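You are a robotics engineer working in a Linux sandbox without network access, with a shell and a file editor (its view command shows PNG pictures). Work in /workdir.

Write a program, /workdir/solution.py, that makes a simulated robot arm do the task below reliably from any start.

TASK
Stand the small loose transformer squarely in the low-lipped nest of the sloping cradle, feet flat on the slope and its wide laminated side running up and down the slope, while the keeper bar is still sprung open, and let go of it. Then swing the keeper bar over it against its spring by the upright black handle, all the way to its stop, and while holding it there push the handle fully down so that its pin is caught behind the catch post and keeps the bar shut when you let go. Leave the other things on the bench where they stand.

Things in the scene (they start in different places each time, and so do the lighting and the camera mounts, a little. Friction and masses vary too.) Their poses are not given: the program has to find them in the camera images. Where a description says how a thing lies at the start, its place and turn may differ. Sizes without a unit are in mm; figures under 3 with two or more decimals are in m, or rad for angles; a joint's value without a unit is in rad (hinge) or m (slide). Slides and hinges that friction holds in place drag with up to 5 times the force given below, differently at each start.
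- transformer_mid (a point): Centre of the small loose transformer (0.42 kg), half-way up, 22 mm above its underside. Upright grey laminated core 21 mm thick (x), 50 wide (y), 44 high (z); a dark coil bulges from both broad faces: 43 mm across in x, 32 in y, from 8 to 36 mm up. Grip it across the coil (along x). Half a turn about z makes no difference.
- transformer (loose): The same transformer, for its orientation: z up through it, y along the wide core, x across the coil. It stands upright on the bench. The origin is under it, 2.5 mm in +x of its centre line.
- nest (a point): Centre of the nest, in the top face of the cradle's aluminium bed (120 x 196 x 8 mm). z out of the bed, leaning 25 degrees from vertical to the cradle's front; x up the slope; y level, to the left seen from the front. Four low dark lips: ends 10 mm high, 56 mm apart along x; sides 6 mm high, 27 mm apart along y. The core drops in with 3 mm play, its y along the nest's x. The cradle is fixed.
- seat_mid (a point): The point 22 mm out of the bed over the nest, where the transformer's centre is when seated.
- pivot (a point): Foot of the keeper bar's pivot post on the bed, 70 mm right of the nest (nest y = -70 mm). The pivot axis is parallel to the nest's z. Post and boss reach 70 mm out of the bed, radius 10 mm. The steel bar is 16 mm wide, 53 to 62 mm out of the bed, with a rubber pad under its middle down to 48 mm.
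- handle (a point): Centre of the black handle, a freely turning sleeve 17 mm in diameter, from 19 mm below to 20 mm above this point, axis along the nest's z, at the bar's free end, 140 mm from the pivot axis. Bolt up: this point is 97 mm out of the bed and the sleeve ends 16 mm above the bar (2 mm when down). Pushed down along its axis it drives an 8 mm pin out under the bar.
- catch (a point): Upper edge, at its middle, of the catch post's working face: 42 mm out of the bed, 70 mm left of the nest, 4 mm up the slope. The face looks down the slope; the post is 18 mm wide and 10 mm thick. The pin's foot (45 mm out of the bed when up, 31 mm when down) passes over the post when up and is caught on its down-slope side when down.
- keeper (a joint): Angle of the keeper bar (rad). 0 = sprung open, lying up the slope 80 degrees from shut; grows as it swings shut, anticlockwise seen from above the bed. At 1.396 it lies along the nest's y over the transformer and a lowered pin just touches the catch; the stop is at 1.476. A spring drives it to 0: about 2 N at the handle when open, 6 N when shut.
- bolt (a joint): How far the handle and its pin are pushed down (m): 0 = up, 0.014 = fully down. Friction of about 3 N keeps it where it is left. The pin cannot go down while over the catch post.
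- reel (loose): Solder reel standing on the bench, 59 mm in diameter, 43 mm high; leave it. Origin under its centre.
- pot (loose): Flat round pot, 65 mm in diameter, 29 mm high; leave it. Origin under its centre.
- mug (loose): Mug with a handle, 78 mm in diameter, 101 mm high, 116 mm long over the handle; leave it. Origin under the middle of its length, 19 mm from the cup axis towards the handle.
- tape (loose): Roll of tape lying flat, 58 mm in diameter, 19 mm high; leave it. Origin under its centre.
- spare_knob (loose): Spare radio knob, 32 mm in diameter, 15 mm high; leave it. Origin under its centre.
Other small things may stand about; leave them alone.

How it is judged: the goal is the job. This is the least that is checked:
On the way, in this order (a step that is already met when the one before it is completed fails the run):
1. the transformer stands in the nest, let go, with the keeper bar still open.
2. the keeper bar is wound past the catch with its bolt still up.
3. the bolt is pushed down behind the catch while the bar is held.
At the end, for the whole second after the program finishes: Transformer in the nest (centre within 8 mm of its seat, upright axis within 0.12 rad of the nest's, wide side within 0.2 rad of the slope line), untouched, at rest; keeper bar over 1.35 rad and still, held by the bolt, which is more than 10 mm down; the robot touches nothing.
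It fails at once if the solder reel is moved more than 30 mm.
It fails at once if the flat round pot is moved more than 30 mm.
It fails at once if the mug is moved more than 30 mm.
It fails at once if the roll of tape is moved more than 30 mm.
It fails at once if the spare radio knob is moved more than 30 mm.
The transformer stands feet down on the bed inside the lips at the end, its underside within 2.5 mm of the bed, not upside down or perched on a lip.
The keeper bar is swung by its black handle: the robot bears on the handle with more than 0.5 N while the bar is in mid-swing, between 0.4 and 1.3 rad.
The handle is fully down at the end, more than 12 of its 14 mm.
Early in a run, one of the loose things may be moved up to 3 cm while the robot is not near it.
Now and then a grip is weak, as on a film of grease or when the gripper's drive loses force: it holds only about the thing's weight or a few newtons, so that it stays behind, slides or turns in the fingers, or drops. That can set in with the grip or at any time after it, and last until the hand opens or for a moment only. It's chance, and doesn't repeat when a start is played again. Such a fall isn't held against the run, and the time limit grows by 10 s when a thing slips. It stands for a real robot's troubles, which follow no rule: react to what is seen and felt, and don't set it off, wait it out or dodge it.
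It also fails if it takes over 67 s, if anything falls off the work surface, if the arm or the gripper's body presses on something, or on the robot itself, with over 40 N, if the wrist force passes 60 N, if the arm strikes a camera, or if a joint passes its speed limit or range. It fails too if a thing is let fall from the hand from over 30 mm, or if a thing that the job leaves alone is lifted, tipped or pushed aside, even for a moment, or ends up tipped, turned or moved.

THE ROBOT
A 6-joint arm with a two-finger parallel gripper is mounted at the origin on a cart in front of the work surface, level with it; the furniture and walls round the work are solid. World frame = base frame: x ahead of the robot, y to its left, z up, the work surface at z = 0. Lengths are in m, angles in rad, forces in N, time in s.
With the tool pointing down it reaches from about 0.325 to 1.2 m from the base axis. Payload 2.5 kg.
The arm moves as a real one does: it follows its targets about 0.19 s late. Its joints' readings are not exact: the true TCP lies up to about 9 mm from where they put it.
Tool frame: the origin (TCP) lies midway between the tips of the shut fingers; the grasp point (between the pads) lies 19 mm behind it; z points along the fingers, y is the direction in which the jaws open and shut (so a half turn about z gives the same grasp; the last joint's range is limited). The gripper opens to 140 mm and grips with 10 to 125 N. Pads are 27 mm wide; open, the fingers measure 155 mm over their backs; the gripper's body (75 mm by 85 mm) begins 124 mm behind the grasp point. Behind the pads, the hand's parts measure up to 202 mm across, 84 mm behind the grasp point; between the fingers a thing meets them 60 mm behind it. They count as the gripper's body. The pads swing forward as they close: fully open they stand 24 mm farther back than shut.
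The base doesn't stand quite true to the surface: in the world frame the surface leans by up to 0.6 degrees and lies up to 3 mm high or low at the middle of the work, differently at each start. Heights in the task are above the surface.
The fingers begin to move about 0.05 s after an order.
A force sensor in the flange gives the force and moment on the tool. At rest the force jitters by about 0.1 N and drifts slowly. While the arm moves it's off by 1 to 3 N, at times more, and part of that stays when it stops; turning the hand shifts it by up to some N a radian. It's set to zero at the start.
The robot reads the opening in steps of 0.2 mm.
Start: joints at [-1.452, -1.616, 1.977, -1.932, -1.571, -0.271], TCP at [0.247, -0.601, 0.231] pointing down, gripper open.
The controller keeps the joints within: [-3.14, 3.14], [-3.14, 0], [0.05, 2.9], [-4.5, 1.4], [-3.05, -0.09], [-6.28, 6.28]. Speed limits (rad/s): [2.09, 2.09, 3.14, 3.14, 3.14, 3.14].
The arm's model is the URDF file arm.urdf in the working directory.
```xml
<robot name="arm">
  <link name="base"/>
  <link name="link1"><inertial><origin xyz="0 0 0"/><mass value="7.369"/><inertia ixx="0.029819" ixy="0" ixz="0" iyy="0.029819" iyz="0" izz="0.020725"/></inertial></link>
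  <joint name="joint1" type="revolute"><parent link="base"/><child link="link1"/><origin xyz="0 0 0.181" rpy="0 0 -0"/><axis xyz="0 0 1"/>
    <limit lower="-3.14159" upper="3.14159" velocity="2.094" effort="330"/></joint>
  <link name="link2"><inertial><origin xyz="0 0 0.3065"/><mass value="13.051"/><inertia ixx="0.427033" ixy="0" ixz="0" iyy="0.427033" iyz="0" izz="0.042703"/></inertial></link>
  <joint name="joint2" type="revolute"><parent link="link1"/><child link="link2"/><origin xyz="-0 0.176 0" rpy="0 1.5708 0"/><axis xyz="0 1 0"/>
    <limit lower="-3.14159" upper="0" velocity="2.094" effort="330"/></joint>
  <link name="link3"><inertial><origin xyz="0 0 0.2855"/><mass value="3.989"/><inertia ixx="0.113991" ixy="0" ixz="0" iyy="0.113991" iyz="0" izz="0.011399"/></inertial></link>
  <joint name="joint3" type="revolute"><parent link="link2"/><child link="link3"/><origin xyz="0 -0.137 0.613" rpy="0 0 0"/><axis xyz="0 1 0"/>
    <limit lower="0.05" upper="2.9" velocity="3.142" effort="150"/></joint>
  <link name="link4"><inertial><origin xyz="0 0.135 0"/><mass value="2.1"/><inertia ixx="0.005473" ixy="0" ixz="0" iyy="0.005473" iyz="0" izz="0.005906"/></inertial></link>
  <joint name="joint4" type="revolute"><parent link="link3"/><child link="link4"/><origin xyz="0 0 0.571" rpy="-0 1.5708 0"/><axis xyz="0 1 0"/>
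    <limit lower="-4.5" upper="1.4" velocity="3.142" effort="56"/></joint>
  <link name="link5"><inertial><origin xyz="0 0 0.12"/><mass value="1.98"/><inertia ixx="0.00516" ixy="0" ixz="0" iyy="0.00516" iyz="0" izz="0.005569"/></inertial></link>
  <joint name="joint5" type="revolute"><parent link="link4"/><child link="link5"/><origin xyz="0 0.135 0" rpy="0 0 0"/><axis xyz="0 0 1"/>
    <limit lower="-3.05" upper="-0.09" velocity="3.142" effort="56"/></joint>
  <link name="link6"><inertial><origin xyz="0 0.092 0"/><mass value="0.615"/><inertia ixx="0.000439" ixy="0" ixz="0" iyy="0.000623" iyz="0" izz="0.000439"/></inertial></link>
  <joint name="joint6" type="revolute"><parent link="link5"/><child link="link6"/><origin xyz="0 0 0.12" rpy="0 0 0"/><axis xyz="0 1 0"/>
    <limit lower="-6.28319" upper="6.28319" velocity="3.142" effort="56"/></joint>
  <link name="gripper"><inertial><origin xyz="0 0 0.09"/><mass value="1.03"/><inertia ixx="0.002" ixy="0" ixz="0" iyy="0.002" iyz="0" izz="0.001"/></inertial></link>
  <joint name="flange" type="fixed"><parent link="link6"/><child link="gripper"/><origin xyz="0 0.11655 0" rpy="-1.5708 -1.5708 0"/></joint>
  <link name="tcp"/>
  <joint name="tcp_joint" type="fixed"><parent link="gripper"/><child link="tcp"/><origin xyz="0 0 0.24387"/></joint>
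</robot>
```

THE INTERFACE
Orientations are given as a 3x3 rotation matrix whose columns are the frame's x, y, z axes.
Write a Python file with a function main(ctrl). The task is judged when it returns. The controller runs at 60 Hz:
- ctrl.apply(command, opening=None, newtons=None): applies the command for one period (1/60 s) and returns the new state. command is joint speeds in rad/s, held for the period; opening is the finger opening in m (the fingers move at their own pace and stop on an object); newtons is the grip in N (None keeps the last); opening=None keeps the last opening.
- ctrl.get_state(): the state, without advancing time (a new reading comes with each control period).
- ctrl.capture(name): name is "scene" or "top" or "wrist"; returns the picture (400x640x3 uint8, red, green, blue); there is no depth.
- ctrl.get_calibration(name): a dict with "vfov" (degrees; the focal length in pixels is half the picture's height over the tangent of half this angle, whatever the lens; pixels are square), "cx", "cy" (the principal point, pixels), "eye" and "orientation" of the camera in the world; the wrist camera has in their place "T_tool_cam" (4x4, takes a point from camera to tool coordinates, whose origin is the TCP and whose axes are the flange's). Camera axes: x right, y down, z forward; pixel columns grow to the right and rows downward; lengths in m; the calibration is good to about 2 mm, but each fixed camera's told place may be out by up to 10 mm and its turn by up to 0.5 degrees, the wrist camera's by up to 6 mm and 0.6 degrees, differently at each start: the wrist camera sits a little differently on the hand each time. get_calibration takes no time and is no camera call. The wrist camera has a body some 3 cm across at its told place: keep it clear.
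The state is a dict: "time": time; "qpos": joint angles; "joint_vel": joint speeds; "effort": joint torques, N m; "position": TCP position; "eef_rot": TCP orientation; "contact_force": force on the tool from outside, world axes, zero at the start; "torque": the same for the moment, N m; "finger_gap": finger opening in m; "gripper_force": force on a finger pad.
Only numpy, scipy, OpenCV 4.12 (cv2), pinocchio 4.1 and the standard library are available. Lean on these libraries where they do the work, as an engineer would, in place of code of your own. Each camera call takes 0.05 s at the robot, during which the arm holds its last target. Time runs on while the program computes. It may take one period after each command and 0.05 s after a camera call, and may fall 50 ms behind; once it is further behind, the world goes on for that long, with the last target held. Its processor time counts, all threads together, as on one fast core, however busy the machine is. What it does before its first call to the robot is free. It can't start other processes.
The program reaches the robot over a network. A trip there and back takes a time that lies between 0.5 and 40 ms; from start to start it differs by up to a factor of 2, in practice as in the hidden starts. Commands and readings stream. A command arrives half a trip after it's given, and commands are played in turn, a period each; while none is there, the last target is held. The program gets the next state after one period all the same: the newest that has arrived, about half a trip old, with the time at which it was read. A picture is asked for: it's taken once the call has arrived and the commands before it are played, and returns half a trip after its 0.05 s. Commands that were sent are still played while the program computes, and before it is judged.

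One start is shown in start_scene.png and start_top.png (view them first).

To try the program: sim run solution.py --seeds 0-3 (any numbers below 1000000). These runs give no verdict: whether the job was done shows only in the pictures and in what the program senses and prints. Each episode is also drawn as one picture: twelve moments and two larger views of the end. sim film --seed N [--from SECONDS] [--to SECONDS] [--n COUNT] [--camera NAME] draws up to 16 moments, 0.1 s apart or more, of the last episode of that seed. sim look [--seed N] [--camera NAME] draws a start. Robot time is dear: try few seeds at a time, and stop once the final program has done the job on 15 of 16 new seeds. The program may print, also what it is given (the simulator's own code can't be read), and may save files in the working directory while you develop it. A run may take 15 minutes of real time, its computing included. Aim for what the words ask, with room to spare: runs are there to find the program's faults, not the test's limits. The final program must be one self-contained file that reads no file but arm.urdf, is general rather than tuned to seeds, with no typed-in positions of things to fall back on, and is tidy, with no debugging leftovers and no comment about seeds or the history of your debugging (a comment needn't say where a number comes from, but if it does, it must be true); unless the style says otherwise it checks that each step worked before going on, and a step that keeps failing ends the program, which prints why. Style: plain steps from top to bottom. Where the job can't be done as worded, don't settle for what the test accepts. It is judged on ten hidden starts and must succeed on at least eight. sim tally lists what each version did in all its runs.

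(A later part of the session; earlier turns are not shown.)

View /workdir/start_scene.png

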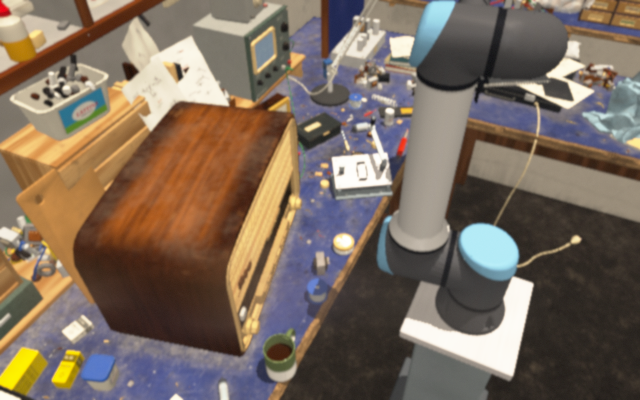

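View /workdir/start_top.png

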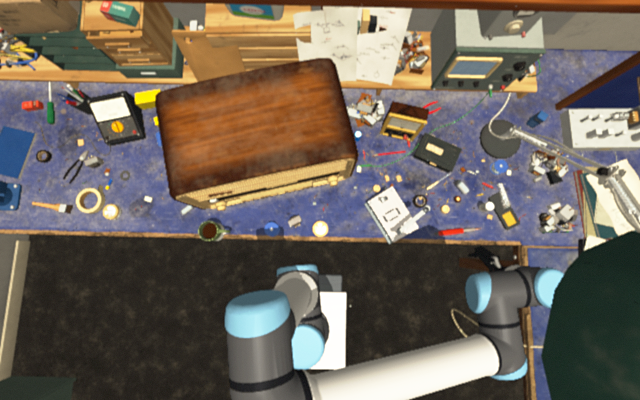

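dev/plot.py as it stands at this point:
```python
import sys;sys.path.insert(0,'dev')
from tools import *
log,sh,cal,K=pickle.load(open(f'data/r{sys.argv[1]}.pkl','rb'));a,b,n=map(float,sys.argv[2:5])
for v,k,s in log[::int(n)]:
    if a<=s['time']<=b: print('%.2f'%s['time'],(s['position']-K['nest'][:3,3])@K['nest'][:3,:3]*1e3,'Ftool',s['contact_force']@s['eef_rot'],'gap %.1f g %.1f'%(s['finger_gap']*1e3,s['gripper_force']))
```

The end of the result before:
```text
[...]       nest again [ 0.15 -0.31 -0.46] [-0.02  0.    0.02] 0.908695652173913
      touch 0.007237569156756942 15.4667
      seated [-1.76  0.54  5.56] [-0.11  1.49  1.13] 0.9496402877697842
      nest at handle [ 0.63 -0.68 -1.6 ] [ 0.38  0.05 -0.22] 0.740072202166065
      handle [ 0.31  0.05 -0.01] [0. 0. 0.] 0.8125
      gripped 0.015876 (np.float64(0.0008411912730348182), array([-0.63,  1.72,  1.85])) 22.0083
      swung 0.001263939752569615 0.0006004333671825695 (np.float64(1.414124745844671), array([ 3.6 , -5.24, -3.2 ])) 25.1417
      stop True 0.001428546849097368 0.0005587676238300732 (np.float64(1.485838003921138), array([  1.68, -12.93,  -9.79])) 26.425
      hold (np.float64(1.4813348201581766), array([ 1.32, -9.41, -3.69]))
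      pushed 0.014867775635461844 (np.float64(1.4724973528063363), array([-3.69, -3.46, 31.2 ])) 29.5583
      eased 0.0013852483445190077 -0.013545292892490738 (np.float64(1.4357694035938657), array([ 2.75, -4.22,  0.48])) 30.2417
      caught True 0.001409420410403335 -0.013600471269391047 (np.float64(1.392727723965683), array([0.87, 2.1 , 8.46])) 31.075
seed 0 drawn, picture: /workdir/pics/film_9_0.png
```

View /workdir/pics/film_9_0.png

```bash
cd /workdir; python dev/plot.py 0 14.2 16.4 4; echo; python dev/plot.py 0 21.4 32 6; python -c "
import pickle,cv2,numpy as np
log,sh,cal,K=pickle.load(open('data/r0.pkl','rb'))
im=[cv2.resize(s[1][:,120:520,::-1],None,fx=1.5,fy=1.5,interpolation=cv2.INTER_CUBIC) for s in sh if s[0]=='wrist'][-6:]
cv2.imwrite('data/m.png',np.vstack([np.hstack(im[i:i+3]) for i in range(0,6,3)]))
"
```

View /workdir/data/m.png

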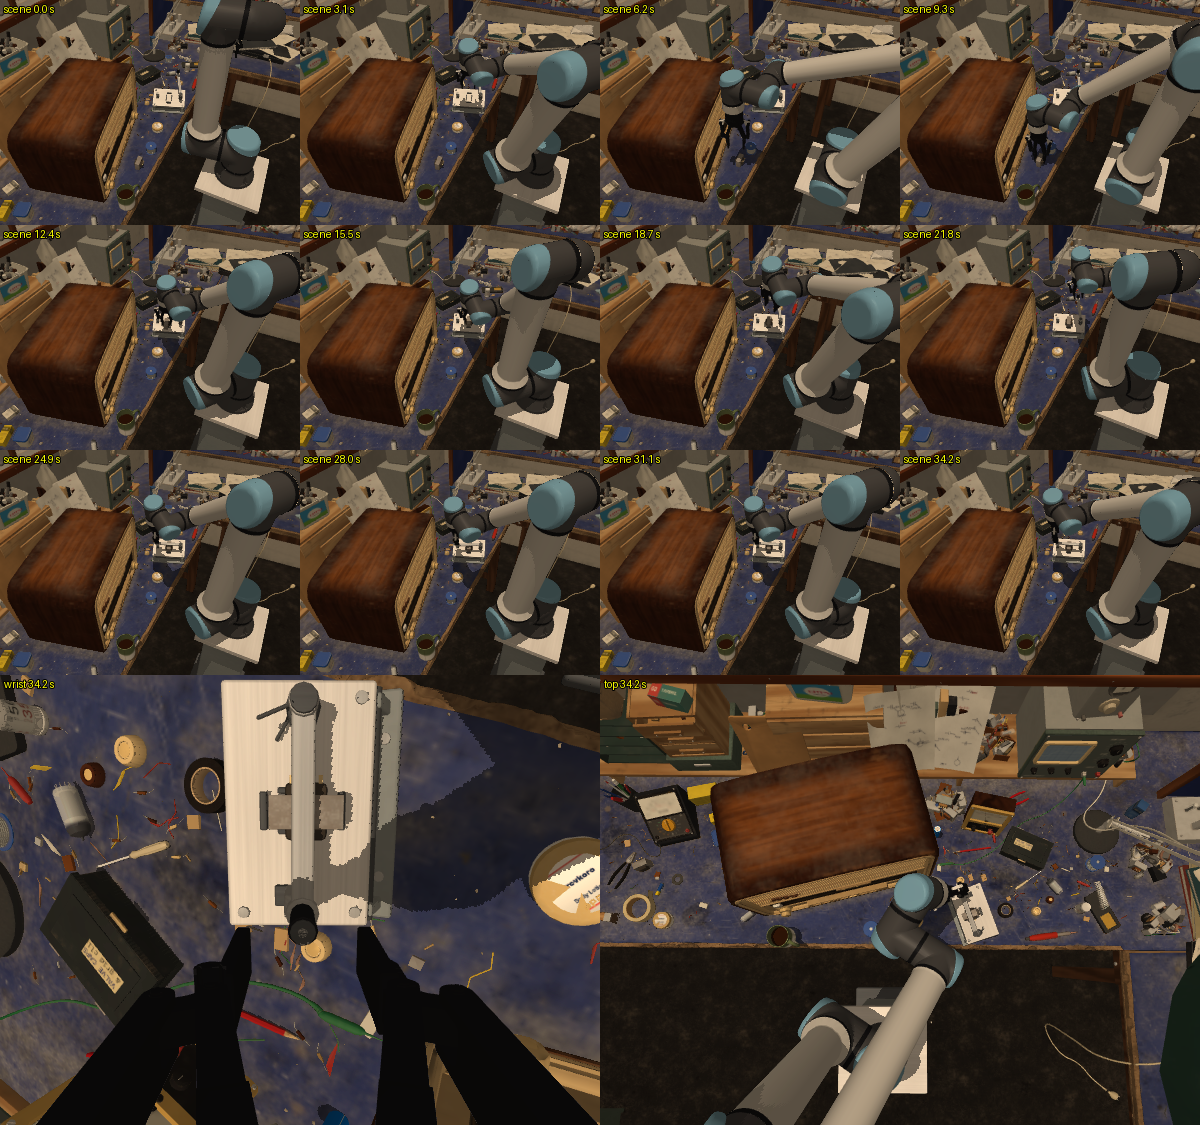

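```text
14.22 [ 0.56 -0.22 24.95] Ftool [-2.6   0.05  5.44] gap 39.4 g 59.3
14.28 [ 0.56 -0.24 24.94] Ftool [-2.88  0.07  5.48] gap 39.4 g 59.3
14.35 [ 0.57 -0.23 24.95] Ftool [-2.49 -0.03  5.39] gap 39.4 g 59.3
14.42 [ 0.58 -0.24 24.9 ] Ftool [-2.88 -0.32  5.06] gap 39.4 g 59.3
14.48 [ 0.57 -0.27 24.7 ] Ftool [-2.62 -0.01  5.43] gap 39.4 g 59.3
14.55 [ 0.57 -0.24 24.38] Ftool [-2.58  0.18  5.49] gap 39.4 g 59.3
14.62 [ 0.57 -0.22 23.97] Ftool [-2.27  0.07  5.79] gap 39.4 g 59.3
14.68 [ 0.53 -0.23 23.47] Ftool [-2.98 -0.02  6.01] gap 39.4 g 59.3
14.75 [ 0.56 -0.25 22.95] Ftool [-2.45  0.25  6.08] gap 39.4 g 59.3
14.82 [ 0.53 -0.24 22.45] Ftool [-2.52  0.02  5.93] gap 39.4 g 59.3
14.88 [ 0.58 -0.22 21.94] Ftool [-2.24  0.08  6.43] gap 39.4 g 59.3
14.95 [ 0.57 -0.22 21.42] Ftool [-2.46 -0.06  6.33] gap 39.4 g 59.3
15.02 [ 0.57 -0.22 20.87] Ftool [-2.45  0.29  6.27] gap 39.4 g 59.3
15.08 [ 0.57 -0.21 20.35] Ftool [-2.74  0.17  5.5 ] gap 39.4 g 59.3
15.15 [ 0.55 -0.22 19.8 ] Ftool [-2.64  0.89  5.77] gap 39.4 g 59.3
15.22 [ 0.57 -0.23 19.27] Ftool [-2.08  0.12  5.84] gap 39.4 g 59.3
15.28 [ 0.55 -0.24 18.71] Ftool [-2.07 -0.16  5.82] gap 39.4 g 59.3
15.35 [ 0.52 -0.23 18.18] Ftool [-1.71  0.12  6.08] gap 39.4 g 59.3
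15.42 [ 0.63 -0.21 17.71] Ftool [-3.21  3.01 -4.79] gap 39.4 g 60.4
15.48 [ 0.9  -0.18 17.42] Ftool [-10.97   8.78 -33.87] gap 39.4 g 62.9
15.55 [ 0.91 -0.18 17.44] Ftool [-10.88   9.42 -33.34] gap 39.4 g 63.1
15.62 [ 0.83 -0.16 17.57] Ftool [ -4.32   4.48 -14.03] gap 39.4 g 61.2
15.68 [ 0.72 -0.14 17.64] Ftool [-2.9   1.97 -7.01] gap 39.4 g 60.5
15.75 [ 0.68 -0.18 17.68] Ftool [-1.95  1.28 -3.41] gap 39.4 g 60.2
15.82 [ 0.64 -0.21 17.69] Ftool [-1.47 -0.22  4.96] gap 40.3 g 39.6
15.88 [ 0.59 -0.21 17.66] Ftool [-0.28 -0.15  2.18] gap 55.4 g 0.0
15.95 [ 0.64 -0.17 17.72] Ftool [-0.71 -0.1   1.95] gap 58.0 g 0.0
16.02 [ 0.65 -0.18 17.7 ] Ftool [-0.7   0.06  2.04] gap 58.0 g 0.0
16.08 [ 0.64 -0.19 17.7 ] Ftool [-0.33  0.15  2.34] gap 58.0 g 0.0
16.15 [ 0.64 -0.17 17.82] Ftool [-0.58  0.05  2.67] gap 58.0 g 0.0
16.22 [ 0.55 -0.21 18.74] Ftool [-0.29  0.05  2.86] gap 58.0 g 0.0
16.28 [ 0.38 -0.28 21.67] Ftool [-0.61  0.33  3.99] gap 58.0 g 0.0
16.35 [ 0.24 -0.26 27.5 ] Ftool [0.31 0.71 3.84] gap 58.0 g 0.0

21.44 [138.76 -45.11  86.29] Ftool [-8.53 -6.93  1.2 ] gap 40.0 g 0.0
21.54 [138.85 -45.09  85.76] Ftool [-8.47 -6.95  1.61] gap 40.0 g 0.0
21.64 [138.9  -45.07  85.59] Ftool [-8.23 -6.66  2.08] gap 40.0 g 0.0
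21.74 [138.89 -45.07  85.51] Ftool [-8.55 -6.93  2.05] gap 40.0 g 0.0
21.84 [138.88 -45.08  85.46] Ftool [-8.46 -6.44  1.89] gap 36.0 g 0.0
21.94 [138.92 -44.97  85.52] Ftool [-7.9  -4.56 -0.48] gap 15.9 g 24.3
22.04 [138.9  -44.95  85.52] Ftool [-7.76 -5.11  0.39] gap 15.9 g 24.2
22.14 [138.93 -44.86  85.57] Ftool [-7.92 -4.95  0.29] gap 15.9 g 24.2
22.24 [138.84 -44.55  85.57] Ftool [-7.45 -7.45  0.34] gap 15.9 g 24.3
22.34 [138.63 -43.4   85.6 ] Ftool [-7.99 -8.82  1.2 ] gap 15.9 g 24.3
22.44 [138.09 -40.98  85.61] Ftool [-8.35 -9.52  1.94] gap 15.9 g 24.2
22.54 [137.27 -37.36  85.66] Ftool [ -9.21 -10.03   3.44] gap 15.7 g 24.3
22.64 [136.08 -32.7   85.72] Ftool [ -9.54 -11.64   4.01] gap 15.7 g 24.3
22.74 [134.36 -27.06  85.71] Ftool [-10.38 -10.9    3.42] gap 15.7 g 24.3
22.84 [132.08 -20.62  85.72] Ftool [-10.49  -9.98   4.73] gap 15.7 g 24.3
22.94 [129.2  -13.49  85.75] Ftool [-10.01 -11.23   4.16] gap 15.7 g 24.3
23.04 [125.55  -5.89  85.74] Ftool [-11.   -12.74   5.29] gap 15.7 g 24.3
23.14 [121.16   2.    85.75] Ftool [-10.44 -11.5    5.29] gap 15.7 g 24.3
23.24 [115.99  10.08  85.78] Ftool [-10.46 -13.22   4.88] gap 15.7 g 24.3
23.34 [110.04  18.05  85.79] Ftool [-10.88 -12.04   5.15] gap 15.7 g 24.3
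23.44 [103.27  25.82  85.75] Ftool [ -9.47 -12.4    4.76] gap 15.7 g 24.3
23.54 [95.86 33.22 85.78] Ftool [-10.42 -12.09   5.07] gap 15.7 g 24.3
23.64 [87.83 40.09 85.78] Ftool [ -8.29 -13.45   4.83] gap 15.7 g 24.4
23.74 [79.38 46.31 85.78] Ftool [ -8.28 -12.73   4.32] gap 15.7 g 24.4
23.84 [70.53 51.86 85.77] Ftool [ -8.66 -13.67   3.88] gap 15.7 g 24.5
23.94 [61.47 56.6  85.76] Ftool [ -8.39 -13.65   3.91] gap 15.7 g 24.5
24.04 [52.47 60.55 85.78] Ftool [ -4.82 -13.1    4.1 ] gap 15.7 g 24.5
24.14 [43.68 63.75 85.81] Ftool [ -5.06 -13.95   3.07] gap 15.7 g 24.5
24.24 [35.17 66.22 85.8 ] Ftool [ -5.66 -14.54   3.59] gap 15.7 g 24.5
24.34 [27.22 67.97 85.78] Ftool [ -2.91 -15.78   3.07] gap 15.7 g 24.6
24.44 [19.99 69.22 85.82] Ftool [ -0.32 -15.04   3.53] gap 15.7 g 24.6
24.54 [13.54 69.98 85.85] Ftool [ -0.77 -14.34   3.14] gap 15.7 g 24.6
24.64 [ 8.09 70.38 85.85] Ftool [  0.1  -13.62   3.61] gap 15.7 g 24.6
24.74 [ 3.72 70.56 85.84] Ftool [  2.04 -14.33   4.51] gap 15.7 g 24.6
24.84 [ 0.57 70.61 85.87] Ftool [ -0.09 -14.26   4.85] gap 15.7 g 24.5
24.94 [-1.27 70.61 85.86] Ftool [  1.1  -13.61   5.08] gap 15.7 g 24.5
25.04 [-2.04 70.62 85.87] Ftool [  1.62 -14.64   5.47] gap 15.7 g 24.5
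25.14 [-2.32 70.66 85.89] Ftool [  1.79 -14.56   5.24] gap 15.7 g 24.5
25.24 [-2.43 70.66 85.88] Ftool [  2.05 -14.61   5.1 ] gap 15.7 g 24.5
25.34 [-2.79 70.66 85.89] Ftool [  2.45 -13.82   4.93] gap 15.7 g 24.5
25.44 [-3.51 70.65 85.86] Ftool [  2.03 -14.06   4.91] gap 15.7 g 24.5
25.54 [-4.4  70.66 85.88] Ftool [  2.56 -14.54   4.44] gap 15.7 g 24.5
25.64 [-5.35 70.61 85.88] Ftool [  2.72 -14.04   4.58] gap 15.7 g 24.5
25.74 [-6.3  70.56 85.87] Ftool [  2.64 -14.44   3.71] gap 15.7 g 24.5
25.84 [-7.27 70.5  85.88] Ftool [  3.18 -14.49   4.23] gap 15.7 g 24.5
25.94 [-8.24 70.47 85.9 ] Ftool [  2.89 -14.74   4.92] gap 15.7 g 24.5
26.04 [-9.25 70.37 85.88] Ftool [  3.23 -14.96   4.16] gap 15.7 g 24.5
26.14 [-10.2   70.31  85.89] Ftool [  2.82 -14.79   5.94] gap 15.7 g 24.5
26.24 [-11.2   70.22  85.89] Ftool [  4.02 -14.46   5.44] gap 15.7 g 24.5
26.34 [-11.9   70.18  85.98] Ftool [  3.97 -18.45   9.38] gap 15.7 g 24.7
26.44 [-12.52  70.08  86.05] Ftool [  4.34 -22.43  11.84] gap 15.7 g 24.9
26.54 [-13.1   70.    86.09] Ftool [  4.26 -25.12  13.92] gap 15.7 g 25.2
26.64 [-12.93  69.98  86.11] Ftool [  4.6  -24.55  14.16] gap 15.7 g 25.2
26.74 [-12.28  70.11  86.09] Ftool [  4.99 -21.03   9.27] gap 14.3 g 58.4
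26.84 [-11.97  70.17  86.03] Ftool [  5.09 -19.33   6.81] gap 14.3 g 58.5
26.94 [-11.86  70.17  86.01] Ftool [  4.96 -18.09   6.13] gap 14.3 g 58.5
27.04 [-11.81  70.2   86.02] Ftool [  5.14 -18.46   5.62] gap 14.3 g 58.5
27.14 [-11.81  70.19  86.  ] Ftool [  5.15 -18.15   6.21] gap 14.3 g 58.5
27.24 [-11.79  70.19  86.01] Ftool [  4.9  -17.82   5.55] gap 14.3 g 58.5
27.34 [-11.79  70.18  86.01] Ftool [  4.8  -18.2    5.57] gap 14.3 g 58.5
27.44 [-11.79  70.19  86.02] Ftool [  5.13 -17.69   5.65] gap 14.3 g 58.5
27.54 [-11.78  70.19  86.02] Ftool [  4.76 -18.13   5.94] gap 14.3 g 58.5
27.64 [-11.76  70.21  86.03] Ftool [  5.02 -17.96   5.99] gap 14.3 g 58.5
27.74 [-11.76  70.18  86.03] Ftool [  4.99 -18.06   6.02] gap 14.3 g 58.5
27.84 [-11.78  70.21  86.02] Ftool [  5.04 -17.9    5.44] gap 14.3 g 58.5
27.94 [-11.64  70.3   85.8 ] Ftool [  6.13 -16.67  -1.85] gap 14.3 g 59.2
28.04 [-11.36  70.44  85.34] Ftool [  7.13 -14.95  -8.34] gap 14.3 g 59.7
28.14 [-11.39  70.46  84.49] Ftool [  6.7  -14.03  -8.01] gap 14.3 g 59.7
28.24 [-11.4   70.43  83.53] Ftool [  7.38 -14.19  -7.72] gap 14.3 g 59.7
28.34 [-11.42  70.41  82.5 ] Ftool [  6.75 -14.25  -8.75] gap 14.3 g 59.7
28.44 [-11.41  70.44  81.54] Ftool [  6.86 -14.48  -8.37] gap 14.3 g 59.7
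28.54 [-11.41  70.42  80.54] Ftool [  6.36 -14.88  -7.96] gap 14.3 g 59.7
28.64 [-11.41  70.43  79.54] Ftool [  6.29 -14.36  -8.33] gap 14.3 g 59.7
28.74 [-11.44  70.42  78.52] Ftool [  6.38 -13.89  -8.8 ] gap 14.3 g 59.7
28.84 [-11.41  70.42  77.52] Ftool [  6.25 -13.35  -8.45] gap 14.3 g 59.7
28.94 [-11.43  70.43  76.52] Ftool [  6.07 -14.27  -9.17] gap 14.3 g 59.7
29.04 [-11.47  70.43  75.53] Ftool [  6.43 -14.01  -8.47] gap 14.3 g 59.7
29.14 [-11.42  70.42  74.51] Ftool [  6.35 -14.94  -8.49] gap 14.3 g 59.7
29.24 [-11.43  70.41  73.52] Ftool [  6.82 -14.52  -8.07] gap 14.3 g 59.7
29.34 [-11.45  70.41  72.52] Ftool [  6.42 -14.14  -8.91] gap 14.3 g 59.7
29.44 [-11.44  70.41  71.52] Ftool [  6.54 -13.39 -13.66] gap 14.3 g 60.2
29.54 [-10.73  70.75  71.03] Ftool [  9.45 -12.32 -27.59] gap 14.3 g 61.6
29.64 [-9.94 70.95 70.94] Ftool [ 11.   -12.85 -27.91] gap 14.4 g 61.8
29.74 [-10.04  70.7   71.35] Ftool [  7.48 -12.8  -13.46] gap 14.3 g 60.3
29.84 [-9.54 70.57 71.64] Ftool [  5.53 -13.09  -5.11] gap 14.3 g 59.4
29.94 [-8.24 70.58 71.8 ] Ftool [  4.04 -12.56  -0.66] gap 14.3 g 59.0
30.04 [-6.66 70.61 71.87] Ftool [  3.76 -14.03   1.55] gap 14.3 g 58.8
30.14 [-5.76 70.64 71.89] Ftool [  3.09 -13.66   1.09] gap 14.3 g 58.7
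30.24 [-5.39 70.66 71.9 ] Ftool [  2.87 -13.42   1.57] gap 14.3 g 58.7
30.34 [-5.18 70.66 71.88] Ftool [  2.98 -13.27   0.94] gap 14.3 g 58.8
30.44 [-4.81 70.69 71.86] Ftool [  3.1  -13.69   0.5 ] gap 14.3 g 58.8
30.54 [-4.05 70.74 71.85] Ftool [  3.39 -13.59  -0.08] gap 14.3 g 58.9
30.64 [-3.14 70.79 71.85] Ftool [  3.78 -13.05  -0.21] gap 14.3 g 58.9
30.74 [-2.2  70.84 71.83] Ftool [  4.09 -12.36  -1.46] gap 14.3 g 58.9
30.84 [-1.21 70.87 71.85] Ftool [  3.3  -13.29  -1.41] gap 14.3 g 58.9
30.94 [-0.25 70.85 71.83] Ftool [  4.66 -13.94  -1.65] gap 14.3 g 58.9
31.04 [ 0.54 70.88 71.78] Ftool [ 3.71 -9.41 -3.91] gap 14.3 g 59.1
31.14 [ 0.95 70.91 71.67] Ftool [  3.94  -3.   -11.22] gap 14.3 g 59.8
31.24 [ 1.2  70.9  71.62] Ftool [  3.93   0.93 -14.28] gap 14.3 g 60.3
31.34 [ 1.   70.91 71.63] Ftool [  4.38  -1.85 -12.55] gap 14.3 g 60.2
31.44 [ 0.9  71.02 71.58] Ftool [-2.28 -7.88  2.02] gap 34.7 g 0.0
31.54 [ 0.8  71.02 71.53] Ftool [-2.12 -7.73  1.81] gap 57.2 g 0.0
31.64 [ 0.77 71.06 71.57] Ftool [-1.81 -7.59  2.28] gap 58.0 g 0.0
31.74 [ 0.73 71.04 71.54] Ftool [-2.06 -7.62  2.06] gap 58.0 g 0.0
31.84 [ 0.63 70.99 71.85] Ftool [-2.09 -7.66  2.62] gap 58.0 g 0.0
31.94 [ 0.5  70.94 75.12] Ftool [-2.11 -7.83  4.06] gap 58.0 g 0.0
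```

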